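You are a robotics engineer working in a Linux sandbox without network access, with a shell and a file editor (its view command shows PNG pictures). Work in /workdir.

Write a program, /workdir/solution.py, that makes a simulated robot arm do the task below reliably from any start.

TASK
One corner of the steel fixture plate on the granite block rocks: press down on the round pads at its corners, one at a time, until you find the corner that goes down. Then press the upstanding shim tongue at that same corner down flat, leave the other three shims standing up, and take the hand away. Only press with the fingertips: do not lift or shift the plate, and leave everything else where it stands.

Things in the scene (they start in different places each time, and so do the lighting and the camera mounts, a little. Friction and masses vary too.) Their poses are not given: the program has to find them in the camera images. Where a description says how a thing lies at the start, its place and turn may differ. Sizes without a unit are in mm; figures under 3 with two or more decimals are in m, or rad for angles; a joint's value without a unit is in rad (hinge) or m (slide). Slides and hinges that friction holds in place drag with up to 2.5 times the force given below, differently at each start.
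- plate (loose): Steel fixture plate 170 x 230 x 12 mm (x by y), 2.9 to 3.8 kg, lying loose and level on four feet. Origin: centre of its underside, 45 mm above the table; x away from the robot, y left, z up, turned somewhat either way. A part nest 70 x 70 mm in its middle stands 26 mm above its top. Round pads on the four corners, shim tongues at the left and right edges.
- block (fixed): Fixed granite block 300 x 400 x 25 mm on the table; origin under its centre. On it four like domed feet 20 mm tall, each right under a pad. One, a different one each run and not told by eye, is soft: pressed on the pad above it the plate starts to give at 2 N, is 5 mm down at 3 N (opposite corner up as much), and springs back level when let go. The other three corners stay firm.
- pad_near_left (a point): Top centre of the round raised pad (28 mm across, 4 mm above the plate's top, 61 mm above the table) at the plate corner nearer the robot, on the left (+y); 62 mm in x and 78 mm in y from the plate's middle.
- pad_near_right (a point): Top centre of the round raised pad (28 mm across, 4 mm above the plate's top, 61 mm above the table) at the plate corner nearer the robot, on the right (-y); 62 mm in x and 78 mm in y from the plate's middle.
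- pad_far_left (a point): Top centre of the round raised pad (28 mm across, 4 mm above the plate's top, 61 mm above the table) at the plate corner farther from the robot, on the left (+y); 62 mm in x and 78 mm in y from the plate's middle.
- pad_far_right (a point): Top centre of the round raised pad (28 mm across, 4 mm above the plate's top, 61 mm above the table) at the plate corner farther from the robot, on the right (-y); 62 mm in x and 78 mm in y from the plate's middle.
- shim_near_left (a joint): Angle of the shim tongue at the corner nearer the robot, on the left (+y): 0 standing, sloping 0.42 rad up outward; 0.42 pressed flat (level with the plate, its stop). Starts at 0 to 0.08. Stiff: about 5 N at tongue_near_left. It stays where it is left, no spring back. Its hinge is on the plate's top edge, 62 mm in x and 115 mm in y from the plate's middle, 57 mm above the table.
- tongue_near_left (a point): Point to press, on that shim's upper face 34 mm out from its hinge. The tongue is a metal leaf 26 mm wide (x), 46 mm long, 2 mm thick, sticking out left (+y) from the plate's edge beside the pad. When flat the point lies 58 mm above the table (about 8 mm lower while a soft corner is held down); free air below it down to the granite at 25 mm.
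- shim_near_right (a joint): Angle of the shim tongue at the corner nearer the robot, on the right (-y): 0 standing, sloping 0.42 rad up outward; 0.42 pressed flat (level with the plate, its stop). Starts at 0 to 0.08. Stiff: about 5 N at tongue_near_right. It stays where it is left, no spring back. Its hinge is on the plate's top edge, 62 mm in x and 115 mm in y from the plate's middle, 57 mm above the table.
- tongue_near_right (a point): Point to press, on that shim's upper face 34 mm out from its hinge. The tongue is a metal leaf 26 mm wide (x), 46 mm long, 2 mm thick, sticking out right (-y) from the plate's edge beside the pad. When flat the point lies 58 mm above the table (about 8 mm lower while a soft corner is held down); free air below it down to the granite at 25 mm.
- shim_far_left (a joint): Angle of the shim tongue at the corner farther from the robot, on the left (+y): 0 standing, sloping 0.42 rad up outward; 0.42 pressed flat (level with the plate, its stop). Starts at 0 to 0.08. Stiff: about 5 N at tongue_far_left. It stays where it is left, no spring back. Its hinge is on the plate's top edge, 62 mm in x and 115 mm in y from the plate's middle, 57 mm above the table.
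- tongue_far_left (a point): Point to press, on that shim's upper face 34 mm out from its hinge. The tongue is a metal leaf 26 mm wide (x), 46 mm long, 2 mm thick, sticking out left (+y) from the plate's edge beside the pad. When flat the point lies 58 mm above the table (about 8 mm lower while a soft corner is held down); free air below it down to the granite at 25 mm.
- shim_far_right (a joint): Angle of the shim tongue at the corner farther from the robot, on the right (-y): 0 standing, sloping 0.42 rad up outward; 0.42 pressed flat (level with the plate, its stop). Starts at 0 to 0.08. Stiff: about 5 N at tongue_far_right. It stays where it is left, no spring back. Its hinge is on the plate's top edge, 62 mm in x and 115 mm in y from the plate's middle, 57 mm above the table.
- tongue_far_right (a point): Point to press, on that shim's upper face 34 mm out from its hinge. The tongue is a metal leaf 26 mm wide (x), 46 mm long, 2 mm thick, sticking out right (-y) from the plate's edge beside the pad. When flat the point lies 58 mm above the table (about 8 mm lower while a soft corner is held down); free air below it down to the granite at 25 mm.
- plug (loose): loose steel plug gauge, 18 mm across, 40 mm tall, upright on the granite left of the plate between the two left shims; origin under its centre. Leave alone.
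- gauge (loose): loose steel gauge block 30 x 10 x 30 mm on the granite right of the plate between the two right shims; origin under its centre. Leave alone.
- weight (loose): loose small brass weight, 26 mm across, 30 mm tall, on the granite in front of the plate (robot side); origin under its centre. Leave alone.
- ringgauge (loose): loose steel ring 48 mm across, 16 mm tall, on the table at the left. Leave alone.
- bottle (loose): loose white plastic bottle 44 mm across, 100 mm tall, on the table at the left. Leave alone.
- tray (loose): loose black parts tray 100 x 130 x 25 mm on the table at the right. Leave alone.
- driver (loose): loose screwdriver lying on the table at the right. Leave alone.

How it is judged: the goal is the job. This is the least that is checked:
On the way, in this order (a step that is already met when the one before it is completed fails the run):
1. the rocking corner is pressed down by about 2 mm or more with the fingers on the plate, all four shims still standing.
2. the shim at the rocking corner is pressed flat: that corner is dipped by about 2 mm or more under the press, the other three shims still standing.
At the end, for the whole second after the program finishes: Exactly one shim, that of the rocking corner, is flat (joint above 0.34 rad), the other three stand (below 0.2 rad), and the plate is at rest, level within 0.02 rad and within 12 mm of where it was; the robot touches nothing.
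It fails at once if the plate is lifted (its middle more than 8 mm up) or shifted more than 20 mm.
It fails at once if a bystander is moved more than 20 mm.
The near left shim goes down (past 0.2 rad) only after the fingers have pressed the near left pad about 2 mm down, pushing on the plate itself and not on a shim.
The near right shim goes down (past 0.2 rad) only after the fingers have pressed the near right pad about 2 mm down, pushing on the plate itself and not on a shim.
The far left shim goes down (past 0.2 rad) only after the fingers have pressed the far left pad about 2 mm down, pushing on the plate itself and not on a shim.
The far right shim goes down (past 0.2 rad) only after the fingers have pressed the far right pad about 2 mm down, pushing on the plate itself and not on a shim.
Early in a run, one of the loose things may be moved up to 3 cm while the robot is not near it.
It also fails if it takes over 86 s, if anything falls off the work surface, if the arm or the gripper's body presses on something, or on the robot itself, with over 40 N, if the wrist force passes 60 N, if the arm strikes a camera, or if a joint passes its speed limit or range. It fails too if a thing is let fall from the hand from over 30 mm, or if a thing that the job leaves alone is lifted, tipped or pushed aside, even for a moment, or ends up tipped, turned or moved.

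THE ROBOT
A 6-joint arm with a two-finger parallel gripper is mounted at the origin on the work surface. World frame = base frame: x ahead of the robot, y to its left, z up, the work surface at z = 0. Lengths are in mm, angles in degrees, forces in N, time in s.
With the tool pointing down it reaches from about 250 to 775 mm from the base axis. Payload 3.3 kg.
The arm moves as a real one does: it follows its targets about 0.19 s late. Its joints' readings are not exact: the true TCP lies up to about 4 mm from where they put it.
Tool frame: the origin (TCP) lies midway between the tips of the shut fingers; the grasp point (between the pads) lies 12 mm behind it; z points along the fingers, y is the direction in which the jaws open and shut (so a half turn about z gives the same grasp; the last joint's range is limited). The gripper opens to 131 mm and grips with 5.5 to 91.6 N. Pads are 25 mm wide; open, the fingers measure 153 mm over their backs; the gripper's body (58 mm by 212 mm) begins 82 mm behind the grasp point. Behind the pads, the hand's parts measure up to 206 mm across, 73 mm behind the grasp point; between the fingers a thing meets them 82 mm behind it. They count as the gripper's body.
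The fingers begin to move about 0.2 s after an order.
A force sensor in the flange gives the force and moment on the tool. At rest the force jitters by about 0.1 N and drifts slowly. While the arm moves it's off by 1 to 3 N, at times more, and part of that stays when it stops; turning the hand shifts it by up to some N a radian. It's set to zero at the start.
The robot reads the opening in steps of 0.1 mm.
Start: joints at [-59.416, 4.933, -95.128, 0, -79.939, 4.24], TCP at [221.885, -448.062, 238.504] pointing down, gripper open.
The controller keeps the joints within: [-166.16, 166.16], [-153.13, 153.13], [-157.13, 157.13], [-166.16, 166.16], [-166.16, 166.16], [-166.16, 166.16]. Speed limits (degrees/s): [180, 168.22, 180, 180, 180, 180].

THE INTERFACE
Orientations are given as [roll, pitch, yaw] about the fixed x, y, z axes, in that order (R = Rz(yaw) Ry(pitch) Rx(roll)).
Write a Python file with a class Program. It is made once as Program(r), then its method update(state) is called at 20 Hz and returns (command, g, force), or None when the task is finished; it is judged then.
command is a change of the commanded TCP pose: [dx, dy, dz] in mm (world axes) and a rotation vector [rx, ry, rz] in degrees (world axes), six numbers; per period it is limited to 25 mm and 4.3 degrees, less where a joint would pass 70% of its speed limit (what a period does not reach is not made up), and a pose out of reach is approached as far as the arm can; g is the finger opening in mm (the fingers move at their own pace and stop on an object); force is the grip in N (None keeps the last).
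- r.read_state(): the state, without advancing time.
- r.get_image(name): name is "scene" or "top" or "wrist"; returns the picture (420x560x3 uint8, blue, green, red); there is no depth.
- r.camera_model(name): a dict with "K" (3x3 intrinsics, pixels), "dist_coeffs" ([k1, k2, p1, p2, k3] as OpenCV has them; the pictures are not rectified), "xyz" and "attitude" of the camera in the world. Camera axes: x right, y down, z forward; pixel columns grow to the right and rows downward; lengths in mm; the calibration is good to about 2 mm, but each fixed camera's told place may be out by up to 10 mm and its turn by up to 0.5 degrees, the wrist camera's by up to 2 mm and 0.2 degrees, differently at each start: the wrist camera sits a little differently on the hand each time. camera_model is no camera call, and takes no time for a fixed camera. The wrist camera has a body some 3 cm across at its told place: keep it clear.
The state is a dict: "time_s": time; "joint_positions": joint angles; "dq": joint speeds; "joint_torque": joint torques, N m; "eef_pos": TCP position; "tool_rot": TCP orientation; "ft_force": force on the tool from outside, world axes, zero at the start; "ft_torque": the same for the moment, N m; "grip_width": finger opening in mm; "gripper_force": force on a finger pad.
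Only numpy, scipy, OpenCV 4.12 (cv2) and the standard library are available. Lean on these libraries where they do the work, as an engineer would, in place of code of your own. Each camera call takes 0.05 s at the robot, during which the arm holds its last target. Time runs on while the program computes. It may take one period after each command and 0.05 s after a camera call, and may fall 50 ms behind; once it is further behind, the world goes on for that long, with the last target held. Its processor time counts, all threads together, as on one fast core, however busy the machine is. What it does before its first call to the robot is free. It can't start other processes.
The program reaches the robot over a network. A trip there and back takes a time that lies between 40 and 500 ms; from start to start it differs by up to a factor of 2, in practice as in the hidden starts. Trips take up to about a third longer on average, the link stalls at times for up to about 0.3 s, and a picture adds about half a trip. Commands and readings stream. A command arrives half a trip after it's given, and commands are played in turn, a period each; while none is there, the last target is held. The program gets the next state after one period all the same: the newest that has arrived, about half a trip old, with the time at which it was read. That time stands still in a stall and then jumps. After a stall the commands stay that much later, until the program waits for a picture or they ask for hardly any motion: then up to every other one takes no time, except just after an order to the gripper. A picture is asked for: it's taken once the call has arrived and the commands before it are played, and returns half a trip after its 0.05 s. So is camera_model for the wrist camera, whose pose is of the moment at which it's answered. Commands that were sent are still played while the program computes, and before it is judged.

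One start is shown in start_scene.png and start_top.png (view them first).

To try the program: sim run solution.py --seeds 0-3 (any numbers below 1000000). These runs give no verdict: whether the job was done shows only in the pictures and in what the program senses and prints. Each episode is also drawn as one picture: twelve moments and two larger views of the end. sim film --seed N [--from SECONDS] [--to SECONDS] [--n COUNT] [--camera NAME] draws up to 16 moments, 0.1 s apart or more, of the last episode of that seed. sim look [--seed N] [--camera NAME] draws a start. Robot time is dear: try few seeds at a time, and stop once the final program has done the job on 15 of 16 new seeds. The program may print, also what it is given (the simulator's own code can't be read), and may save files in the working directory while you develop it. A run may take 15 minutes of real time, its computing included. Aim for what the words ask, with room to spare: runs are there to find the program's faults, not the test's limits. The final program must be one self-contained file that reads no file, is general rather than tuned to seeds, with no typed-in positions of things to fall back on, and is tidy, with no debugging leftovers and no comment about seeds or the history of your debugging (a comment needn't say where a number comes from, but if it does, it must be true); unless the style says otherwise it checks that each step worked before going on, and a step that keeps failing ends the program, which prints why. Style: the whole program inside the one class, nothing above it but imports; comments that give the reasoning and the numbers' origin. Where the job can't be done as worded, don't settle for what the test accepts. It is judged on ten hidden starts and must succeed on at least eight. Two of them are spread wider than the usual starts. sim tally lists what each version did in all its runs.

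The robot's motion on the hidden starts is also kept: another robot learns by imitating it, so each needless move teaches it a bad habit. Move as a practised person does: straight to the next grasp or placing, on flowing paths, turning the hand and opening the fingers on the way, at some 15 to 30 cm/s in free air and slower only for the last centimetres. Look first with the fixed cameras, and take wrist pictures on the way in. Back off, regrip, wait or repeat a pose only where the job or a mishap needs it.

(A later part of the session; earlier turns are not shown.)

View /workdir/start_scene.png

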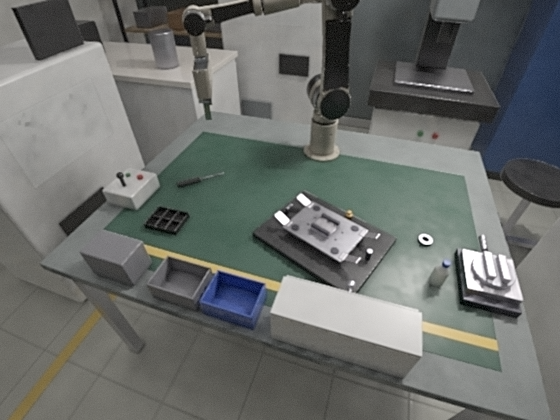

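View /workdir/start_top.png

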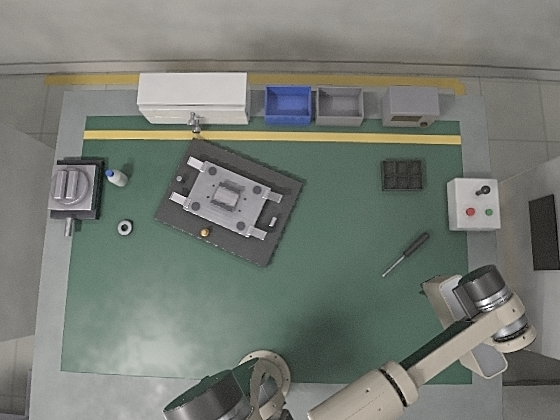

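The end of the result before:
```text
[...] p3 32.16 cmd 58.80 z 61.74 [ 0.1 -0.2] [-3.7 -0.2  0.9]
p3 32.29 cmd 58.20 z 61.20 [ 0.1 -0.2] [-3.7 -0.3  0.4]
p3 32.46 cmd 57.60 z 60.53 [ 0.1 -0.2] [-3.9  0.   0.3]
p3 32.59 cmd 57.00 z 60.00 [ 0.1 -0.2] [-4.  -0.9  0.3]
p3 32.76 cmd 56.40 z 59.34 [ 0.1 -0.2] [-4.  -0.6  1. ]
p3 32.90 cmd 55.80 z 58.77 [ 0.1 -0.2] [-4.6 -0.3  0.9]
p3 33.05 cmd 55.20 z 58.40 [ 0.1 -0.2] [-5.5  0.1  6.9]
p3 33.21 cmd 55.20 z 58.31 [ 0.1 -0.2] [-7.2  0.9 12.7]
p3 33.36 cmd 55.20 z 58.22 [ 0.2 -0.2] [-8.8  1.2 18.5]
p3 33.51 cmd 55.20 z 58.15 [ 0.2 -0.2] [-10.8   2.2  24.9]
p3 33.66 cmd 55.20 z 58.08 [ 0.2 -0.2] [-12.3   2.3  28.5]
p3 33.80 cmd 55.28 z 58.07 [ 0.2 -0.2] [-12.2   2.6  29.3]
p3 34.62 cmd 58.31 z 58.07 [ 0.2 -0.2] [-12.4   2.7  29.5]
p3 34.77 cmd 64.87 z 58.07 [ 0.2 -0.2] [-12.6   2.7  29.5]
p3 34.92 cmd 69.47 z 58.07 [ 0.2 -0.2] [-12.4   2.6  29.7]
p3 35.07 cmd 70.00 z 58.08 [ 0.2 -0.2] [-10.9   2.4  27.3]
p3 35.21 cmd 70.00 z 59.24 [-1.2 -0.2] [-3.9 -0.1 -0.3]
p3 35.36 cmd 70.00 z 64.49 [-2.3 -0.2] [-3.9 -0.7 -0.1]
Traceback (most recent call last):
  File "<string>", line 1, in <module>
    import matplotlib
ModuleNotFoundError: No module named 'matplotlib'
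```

```bash
cd /workdir; python3 -c "
import pickle,cv2,numpy as np
rows=[]
for f in ('324736','302282'):
    d=pickle.load(open('data/e_%s.pkl'%f,'rb'))
    rows.append(np.hstack([d[k][0] for k in ('w0','p1','p2')]))
    w=d['w0']; print(w[1]['xyz'],w[2]['time_s'],w[2]['eef_pos'],w[2]['tool_rot'],w[3]['time_s'],w[3]['eef_pos'],w[3]['grip_width'])
cv2.imwrite('m.png',np.vstack(rows))"
```

View /workdir/m.png

View /workdir/pics/film_6_0.png

```text
[ 503.57144387 -191.63125975  333.79857861] 3.3833 [ 429.01569732 -172.29567144  150.48085674] [-1.79993945e+02 -3.08918854e-03 -2.60256496e+01] 3.6333 [ 429.13069625 -172.15435855  150.42572061] 0.496
[505.03357037 -75.98757449 333.8041276 ] 3.5083 [ 431.88788739 -100.33334567  150.49001383] [-1.79995677e+02 -6.33549777e-03  6.94733802e+00] 3.8 [ 431.99278636 -100.17251068  150.43031278] 0.496
```

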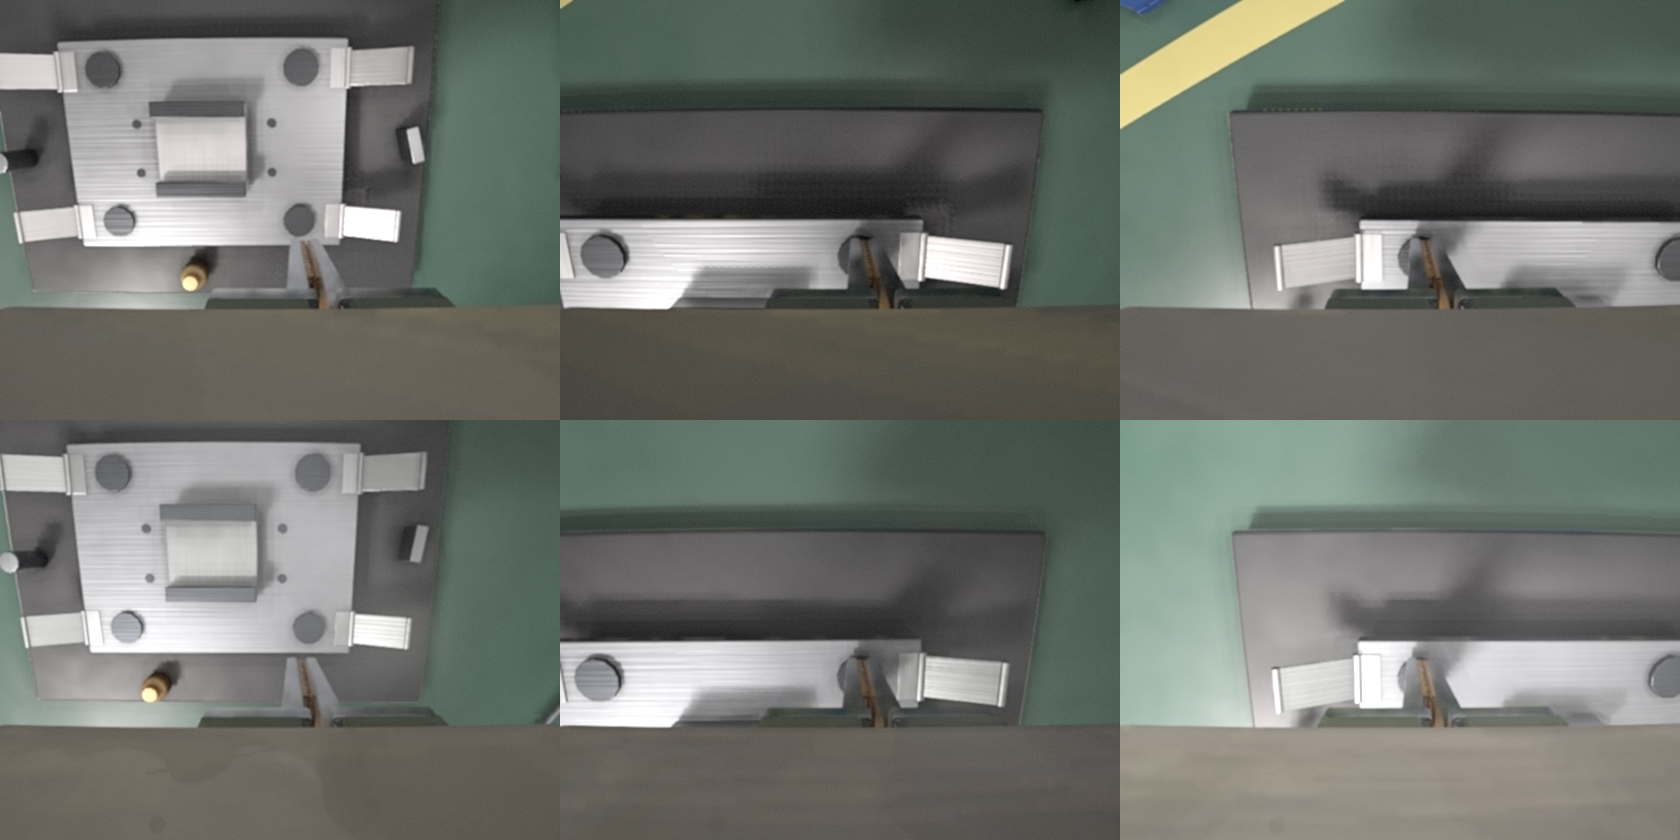

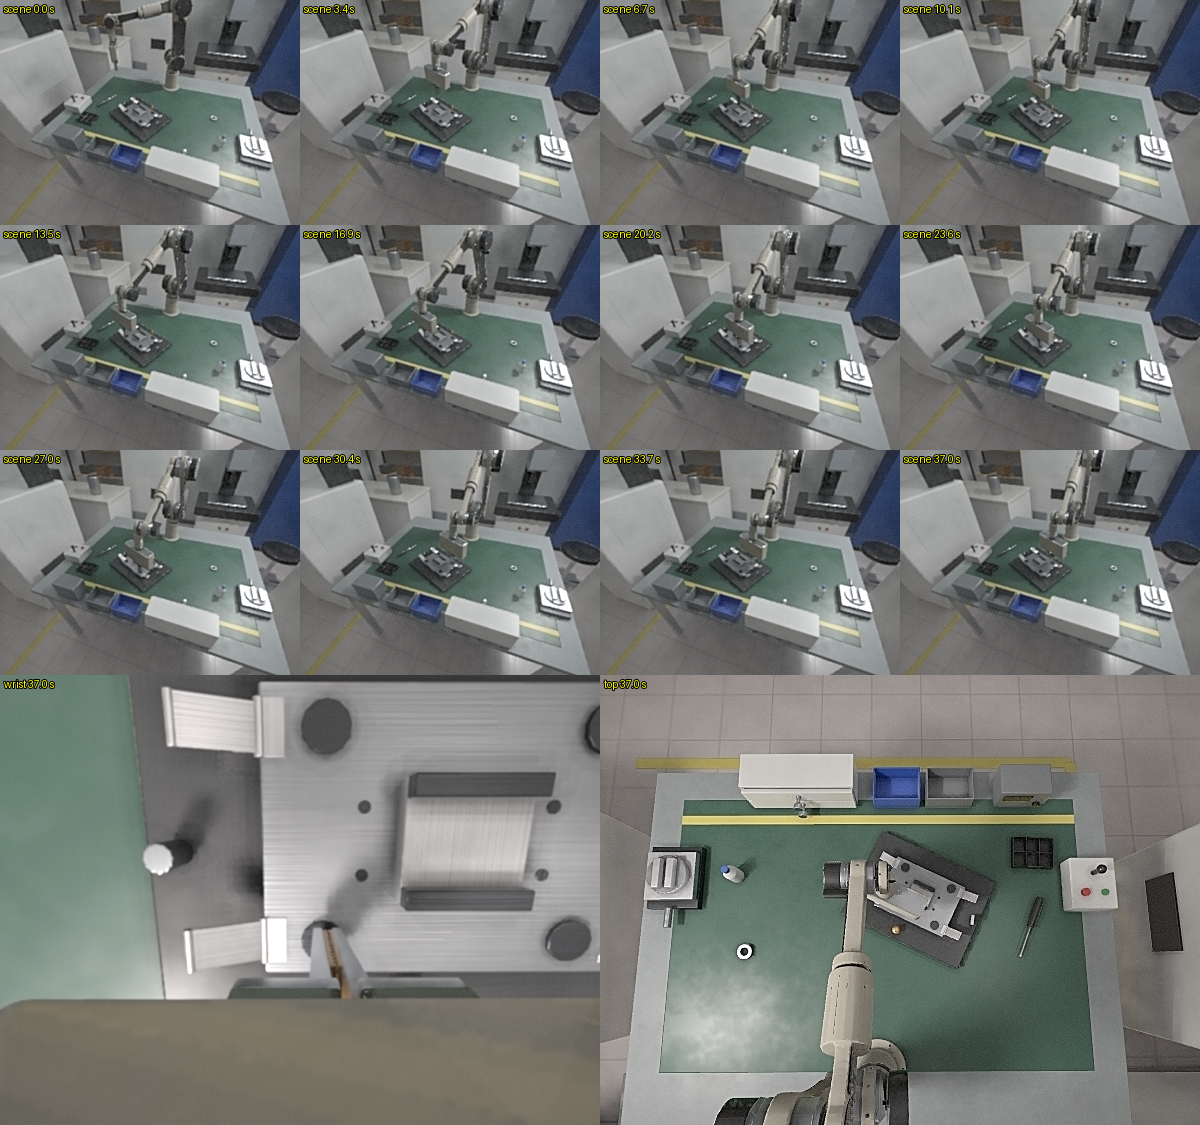

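```bash
cd /workdir; cat > solution.py <<'E'
import itertools

import cv2
import numpy as np
from scipy.interpolate import BPoly
from scipy.spatial.transform import Rotation


class Program:
    """Find the plate's rocking corner by touch and press its shim flat.

    The four dark pads give the plate's pose, roughly in a fixed camera and
    then finely in the wrist camera. The shut fingertips press each pad until
    it stops them: a firm pad does so at once, the soft one after 5 mm under
    a light load. That stop also tells how low its shim lies when flat.

    Units are mm, degrees, N and s. Points in the horizontal plane are complex
    numbers x + iy, so that a turn is a product. The steps are generators that
    yield one command a period.
    """

    PERIOD = 0.05

    # The plate, from the task's description. The pads are listed the shortest
    # way round, beginning at the near right, the side the hand comes from.
    PADS = np.array([-62 - 78j, 62 - 78j, 62 + 78j, -62 + 78j])
    NAMES = ("near right", "far right", "far left", "near left")
    PAD_Z = 61.0
    PAD_RADIUS = 14.0
    HINGE_Y = 115.0
    FLAT_Z = 58.0
    SOFT_TRAVEL = 5.0

    # The shut tips are about 11 mm thick (wrist pictures) and a standing
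    # tongue ends 42 mm out from its hinge: aiming 30 mm out leaves 6 mm.
    TONGUE_REACH = 30.0

    # From this place over the plate the wrist camera has all the pads between
    # the fingertips and the picture's edge, with some 20 mm to spare each way
    # for the fixed cameras' error (10 mm, and 0.5 degrees over 1.2 m).
    VIEW, VIEW_Z = -72 - 78j, 185.0

    # Measured on the pads: the force grows by about 12 N for each mm that the
    # target lies inside a firm thing, and is felt some 0.5 s after the order.
    # Hence the slow touch. The cap on how far the target may run ahead of the
    # last reading keeps the force near 30 N even when the link stalls.
    STIFFNESS = 12.0
    TOUCH_SPEED = 3.0
    MAX_LEAD = 2.5
    STOP_FORCE = 6.0  # twice what takes the soft corner all the way down

    TRAVEL_SPEED = 280.0
    TURN_SPEED = 70.0  # under the 86 degrees/s that a command may ask for
    ACCELERATION = 700.0
    GRIP_FORCE = 40.0  # mid range; it only keeps the fingers together

    def __init__(self, r):
        cv2.setNumThreads(1)
        self.r = r
        self.state = None
        self.target = self.yaw = None  # the commanded pose of the TCP
        self.centre = self.heading = None  # the plate's middle and unit x axis
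        self.job = self.run()

    def update(self, state):
        self.state = state
        return next(self.job, None)

    # ---------------------------------------------------------------- the job

    def run(self):
        mount = self.wrist_mount()
        self.target = np.array(self.state["eef_pos"])
        self.yaw = self.state["tool_rot"][2]
        try:
            self.locate_from_afar()
            yield from self.locate_from_wrist(mount)
            corner, stop_z = yield from self.find_rocking_corner()
            yield from self.flatten_shim(corner, stop_z)
            print(f"Done: the {self.NAMES[corner]} corner rocks, its shim is flat.")
        except RuntimeError as reason:
            print(f"Stopped: {reason}.")
        clear_z = self.PAD_Z + 100
        if self.target[2] < clear_z:
            yield from self.move(np.r_[self.target[:2], clear_z], end_speed=30)

    def locate_from_afar(self):
        """Search all that the arm reaches ahead of it, in the top view first."""
        for name in ("top", "scene") * 2:
            camera = self.r.camera_model(name)
            picture = self.r.get_image(name)
            if self.fit_plate(picture, camera, middle=500 + 0j, half=(350, 500), cell=2.0):
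                return
        raise RuntimeError("neither fixed camera shows the plate's pads")

    def locate_from_wrist(self, mount):
        """Look again on the way down to the first pad. Should glare or the
        fingers hide the pads, look from higher up and nearer the middle."""
        for attempt in range(3):
            view = self.on_plate(self.VIEW + 40j * attempt, self.VIEW_Z + 30 * attempt)
            yield from self.move(view, drop=30)
            yield from self.hold(0.15)  # the arm lags; let it all but stop
            picture = self.r.get_image("wrist")
            camera = self.wrist_camera(mount)
            if self.fit_plate(picture, camera, middle=self.centre, half=(170, 170), cell=0.8):
                return
        raise RuntimeError("the wrist camera does not show the plate's pads")

    def find_rocking_corner(self):
        """Press the pads in turn. Returns the soft one and its stop's height."""
        firm_z = None
        for corner, name in enumerate(self.NAMES):
            for attempt in range(3):
                # Heights read up to 4 mm wrong, but by only about 1 mm more or
                # less at the next pad, so a firm pad shortens the next search.
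                start_z = self.PAD_Z + 6 if firm_z is None or attempt else firm_z + 2
                arc = 10 if attempt else 45
                rise = arc if corner or attempt else 0
                above = self.on_plate(self.PADS[corner], start_z)
                stop_z, load = yield from self.press_pad(above, rise, arc)
                soft = self.judge(stop_z, load, firm_z)
                if soft is not None:
                    break
            else:
                raise RuntimeError(f"cannot tell whether the {name} corner gives")
            if soft:
                return corner, stop_z
            firm_z = stop_z
        raise RuntimeError("all four corners feel firm")

    def press_pad(self, above, rise, drop):
        """Come down on a pad until it stops the fingers. Returns the height of
        the stop and the load borne over the last millimetres before it."""
        felt = []
        for command in self.move(above, rise, drop, self.TOUCH_SPEED):
            yield command
        while True:
            felt.append(self.feel())
            z, force = np.array(felt).T
            # The sensor's zero shifts with every move, so take it afresh. The
            # first 0.5 s of readings still date from the approach in free air.
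            force = force - np.median(force[:10])
            if force[-1] > self.STOP_FORCE and z[-1] < above[2] + 2:
                break
            if z[-1] < self.PAD_Z - self.SOFT_TRAVEL - 7 or len(felt) * self.PERIOD > 12:
                raise RuntimeError("the fingers met no pad where one was seen")
            yield self.lower(self.TOUCH_SPEED, z[-1] - self.MAX_LEAD)

        stop_z = z[-1]
        height = z - stop_z
        stroke = (height > 0.6) & (height < self.SOFT_TRAVEL - 1.5)
        free = (height > self.SOFT_TRAVEL + 1) | (np.arange(len(z)) < 5)
        if not stroke.any():
            return stop_z, np.nan
        return stop_z, np.median(force[stroke]) - np.median(force[free])

    def judge(self, stop_z, load, firm_z):
        """True for a soft corner, False for a firm one, None if unclear.

        Both signs are scaled to be 0 when firm and 1 when soft: the load of 2
        to 3 N before the stop, and the stop's depth below a firm pad's.
        """
        signs = [load / 2.5]
        if firm_z is not None:
            signs.append((firm_z - stop_z) / self.SOFT_TRAVEL)
        softness = np.mean(signs)
        if softness > 0.65:
            return True
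        return False if softness < 0.35 else None

    def flatten_shim(self, corner, stop_z):
        """Hop from the sunken pad to its tongue and press that to its stop."""
        pad = self.PADS[corner]
        pad_y = abs(pad.imag)
        tongue_y = self.HINGE_Y + self.TONGUE_REACH
        tongue = complex(pad.real, np.copysign(tongue_y, pad.imag))
        # The corner sinks to its stop again before the stiff hinge turns. The
        # plate then slopes by the soft foot's travel over the feet's spacing.
        slope = self.SOFT_TRAVEL / (2 * pad_y)
        flat_z = stop_z - (self.PAD_Z - self.FLAT_Z) - slope * (tongue_y - pad_y)

        # Under the tips' outer edge a standing tongue is 13 mm above the pad.
        above = self.on_plate(tongue, stop_z + self.SOFT_TRAVEL + 13 + 4)
        yield from self.move(above, rise=40, drop=20, end_speed=25)
        zero = self.feel()[1]

        # The hinge drags with up to 12.5 N, which holds the arm back by 1 mm,
        # so the target may pass the flat height, by 20 N's worth at most: the
        # lightest plate would tip over its side feet at about 31 N.
        floor = flat_z - 20 / self.STIFFNESS
        for _ in range(round(6 / self.PERIOD)):
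            z, force = self.feel()
            if z < flat_z + 0.3 or force - zero > 25:
                break
            speed = np.clip(3 * (self.target[2] - flat_z), self.TOUCH_SPEED, 25)
            yield self.lower(speed, floor)

        # 1.2 mm at the tips is 0.04 rad, half of what still counts as flat.
        if z > flat_z + 1.2:
            raise RuntimeError(f"the shim stuck {z - flat_z:.1f} mm short of flat")
        if force - zero < 2:
            raise RuntimeError("the fingers missed the shim")

    def feel(self):
        """The newest reading of the tips' height and the upward force on them."""
        return self.state["eef_pos"][2], self.state["ft_force"][2]

    # ----------------------------------------------------------------- motion

    def on_plate(self, point, z):
        """World position of a point given in the plate's axes, at height z."""
        world = self.centre + self.heading * point
        return np.array([world.real, world.imag, z])

    def command(self, position, yaw):
        """One period's order, with the fingers shut and pointing down."""
        change = np.r_[position - self.target, 0, 0, yaw - self.yaw]
        self.target, self.yaw = position, yaw
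        return change, 0.0, self.GRIP_FORCE

    def hold(self, duration):
        for _ in range(round(duration / self.PERIOD)):
            yield self.command(self.target, self.yaw)

    def lower(self, speed, floor):
        """One period straight down, but not below the height `floor`."""
        step = np.clip(self.target[2] - floor, 0, speed * self.PERIOD)
        return self.command(self.target - [0, 0, step], self.yaw)

    def move(self, goal, rise=0, drop=0, end_speed=15):
        """Sweep to the goal on one Bezier curve, squaring the hand to the plate.

        `rise` and `drop` are the lengths of the curve's upright tangents at
        the start and the goal. Near either end the speed goes with the
        distance from it, which lets a sunken corner up gently and runs into a
        touch without a halt.
        """
        points = np.array([self.target, self.target + [0, 0, rise], goal + [0, 0, drop], goal])
        curve = BPoly(points[:, None], [0, 1])
        knots = np.linspace(0, 1, 200)
        along = np.r_[0, np.linalg.norm(np.diff(curve(knots), axis=0), axis=1).cumsum()]
        length = along[-1]
        start_yaw = self.yaw
        turn = np.angle(self.heading, deg=True) - start_yaw
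        cruise = min(self.TRAVEL_SPEED, self.TURN_SPEED * length / max(abs(turn), 1))
        done = 0.0
        while done < length:
            left = length - done
            ramp = 15 + np.sqrt(2 * self.ACCELERATION * min(done, left))
            speed = min(cruise, ramp, 20 + 8 * done, end_speed + 6 * left)
            done = min(length, done + speed * self.PERIOD)
            position = curve(np.interp(done, along, knots))
            yield self.command(position, start_yaw + turn * done / length)

    # ----------------------------------------------------------------- vision

    @staticmethod
    def rotation(angles):
        return Rotation.from_euler("xyz", angles, degrees=True)

    def wrist_mount(self):
        """The wrist camera's model and its pose on the hand. Asked for once,
        at rest, this saves a network trip in the middle of the approach."""
        camera = self.r.camera_model("wrist")
        self.state = self.r.read_state()
        to_tool = self.rotation(self.state["tool_rot"]).inv()
        offset = to_tool.apply(camera["xyz"] - self.state["eef_pos"])
        return camera, offset, to_tool * self.rotation(camera["attitude"])

    def wrist_camera(self, mount):
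        """The model for a picture just received: the newest state has come the
        same way and is about as old."""
        camera, offset, attitude = mount
        state = self.r.read_state()
        tool = self.rotation(state["tool_rot"])
        return dict(camera, xyz=state["eef_pos"] + tool.apply(offset),
                    attitude=(tool * attitude).as_euler("xyz", degrees=True))

    def find_discs(self, picture, camera, middle, half, cell):
        """Places and match scores of the dark, pad-sized discs within `half`
        (x, y) of `middle`, sought in the picture redrawn on the pads' plane
        at `cell` mm a pixel. Normalised correlation ignores the lighting."""
        origin = middle - complex(*half)
        ray = np.array([origin.real, origin.imag, self.PAD_Z]) - camera["xyz"]
        to_camera = self.rotation(camera["attitude"]).inv().as_matrix()
        plane = to_camera @ np.column_stack([[cell, 0, 0], [0, cell, 0], ray])
        size = tuple(round(2 * h / cell) for h in half)
        maps = cv2.initUndistortRectifyMap(camera["K"], camera["dist_coeffs"],
                                           np.linalg.inv(plane), np.eye(3), size, cv2.CV_32FC1)
        plan = cv2.remap(cv2.cvtColor(picture, cv2.COLOR_BGR2GRAY), *maps, cv2.INTER_LINEAR)

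        # A pad with 5 mm of bright steel around it; the plate's edge is 9 mm off.
        n = round((self.PAD_RADIUS + 5) / cell)
        outside = np.hypot(*np.mgrid[-n:n + 1, -n:n + 1]) - self.PAD_RADIUS / cell
        disc = (255 * np.clip(0.5 + outside / 2, 0, 1)).astype(np.uint8)
        match = cv2.matchTemplate(plan, disc, cv2.TM_CCOEFF_NORMED)
        rows, cols = np.nonzero((match == cv2.dilate(match, np.ones((n, n)))) & (match > 0.55))
        return origin + cell * (cols + n + 1j * (rows + n)), match[rows, cols]

    def fit_plate(self, picture, camera, middle, half, cell):
        """Set the plate's pose from the discs that lie as its pads do.
        Returns whether there are such discs."""
        discs, scores = self.find_discs(picture, camera, middle, half, cell)
        # Pads match at about 0.9: ask for three clear ones or four fair ones.
        best_score, best = 2.5, None
        for a, b in itertools.combinations(discs, 2):
            for pad in self.PADS[:2]:  # try the pair as either diagonal
                turn = (a - b) / (2 * pad)
                if abs(abs(turn) - 1) > 0.06:
                    continue
                turn *= np.copysign(1, turn.real)  # the plate's x points away
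                gaps = abs(((a + b) / 2 + turn * self.PADS)[:, None] - discs)
                seen = gaps.min(axis=1) < 3 * cell
                found = gaps.argmin(axis=1)[seen]
                if scores[found].sum() > best_score:
                    best_score, best = scores[found].sum(), (self.PADS[seen], discs[found])
        if best is None:
            return False

        # An error in the camera's height scales the pattern about the point
        # under the camera; the pattern's known size undoes that.
        pads, places = best
        turn, centre = np.linalg.lstsq(np.vander(pads, 2), places, rcond=None)[0]
        below = complex(*camera["xyz"][:2])
        self.centre = below + (centre - below) / abs(turn)
        self.heading = turn / abs(turn)
        return True
E
cat > tail.py <<'E'

import pickle
Base=Program
class Program(Base):
    def __init__(s,r):
        super().__init__(r); s.log=[]; s.pics=[]; s.tag='go'
    def update(s,st):
        c=super().update(st)
        s.log.append((s.tag,st['time_s'],s.target.copy(),st['eef_pos'],st['ft_force']))
        if c is None:
            i=int(s.r.camera_model('top')['xyz'][0]*1000); print('id',i)
            s.pics.append((s.r.get_image('wrist'),s.r.camera_model('wrist')))
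            top=s.r.get_image('top')
            pickle.dump(dict(log=s.log,pics=s.pics,top=top,c=s.centre,h=s.heading),open('/workdir/data/d_%d.pkl'%i,'wb'))
        return c
    def fit_plate(s,p,c,**k):
        ok=super().fit_plate(p,c,**k); s.pics.append((p,c)); print(ok,np.round(s.centre,1),np.angle(s.heading,deg=True).round(1)); return ok
    def judge(s,a,b,c):
        v=super().judge(a,b,c); print('t %.1f stop %.2f load %.2f'%(s.state['time_s'],a,b),v); return v
    def flatten_shim(s,c,z):
        s.tag='shim'; yield from super().flatten_shim(c,z); s.tag='up'; print('flat_z %.2f'%(z-5.15),np.round(s.feel(),2))
E
cat solution.py tail.py > dev.py; sim run dev.py --seeds 2-4
```

```text
seed 2: ran (28.84 s)
  peaks (forces smoothed over 0.04 s; joint_speed as a share of its limit): {'wrist_N': 22.13, 'joint_speed': 0.24}
  printed:
    True (515+75.5j) 5.1
    True (506.2+73.1j) 5.0
    t 9.1 stop 58.64 load -0.14 False
    t 12.9 stop 58.08 load 0.87 False
    t 16.5 stop 57.87 load 0.55 False
    t 21.3 stop 54.13 load 2.51 True
    flat_z 48.98 [49.26  8.01]
    Done: the near left corner rocks, its shim is flat.
    id 317218
seed 3: ran (31.14 s)
  peaks (forces smoothed over 0.04 s; joint_speed as a share of its limit): {'wrist_N': 19.75, 'joint_speed': 0.26}
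  printed:
    True (554.3-132j) -19.0
    True (552.7-126j) -19.7
    t 8.7 stop 58.35 load 0.20 False
    t 12.4 stop 57.80 load -0.02 False
    t 16.0 stop 57.53 load 0.32 False
    t 20.5 stop 53.79 load 3.18 True
    flat_z 48.64 [49.19 10.34]
    Done: the near left corner rocks, its shim is flat.
    id 329783
seed 4: ran (17.47 s)
  peaks (forces smoothed over 0.04 s; joint_speed as a share of its limit): {'wrist_N': 16.81, 'joint_speed': 0.23}
  printed:
    True (526.7+117.2j) -3.7
    True (533.3+117.2j) -3.2
    t 10.5 stop 54.11 load 3.24 True
    flat_z 48.96 [49.22  7.7 ]
    Done: the near right corner rocks, its shim is flat.
    id 304159
seed 2 drawn, picture: /workdir/pics/film_9_2.png
seed 3 drawn, picture: /workdir/pics/film_9_3.png
seed 4 drawn, picture: /workdir/pics/film_9_4.png
3 run
```

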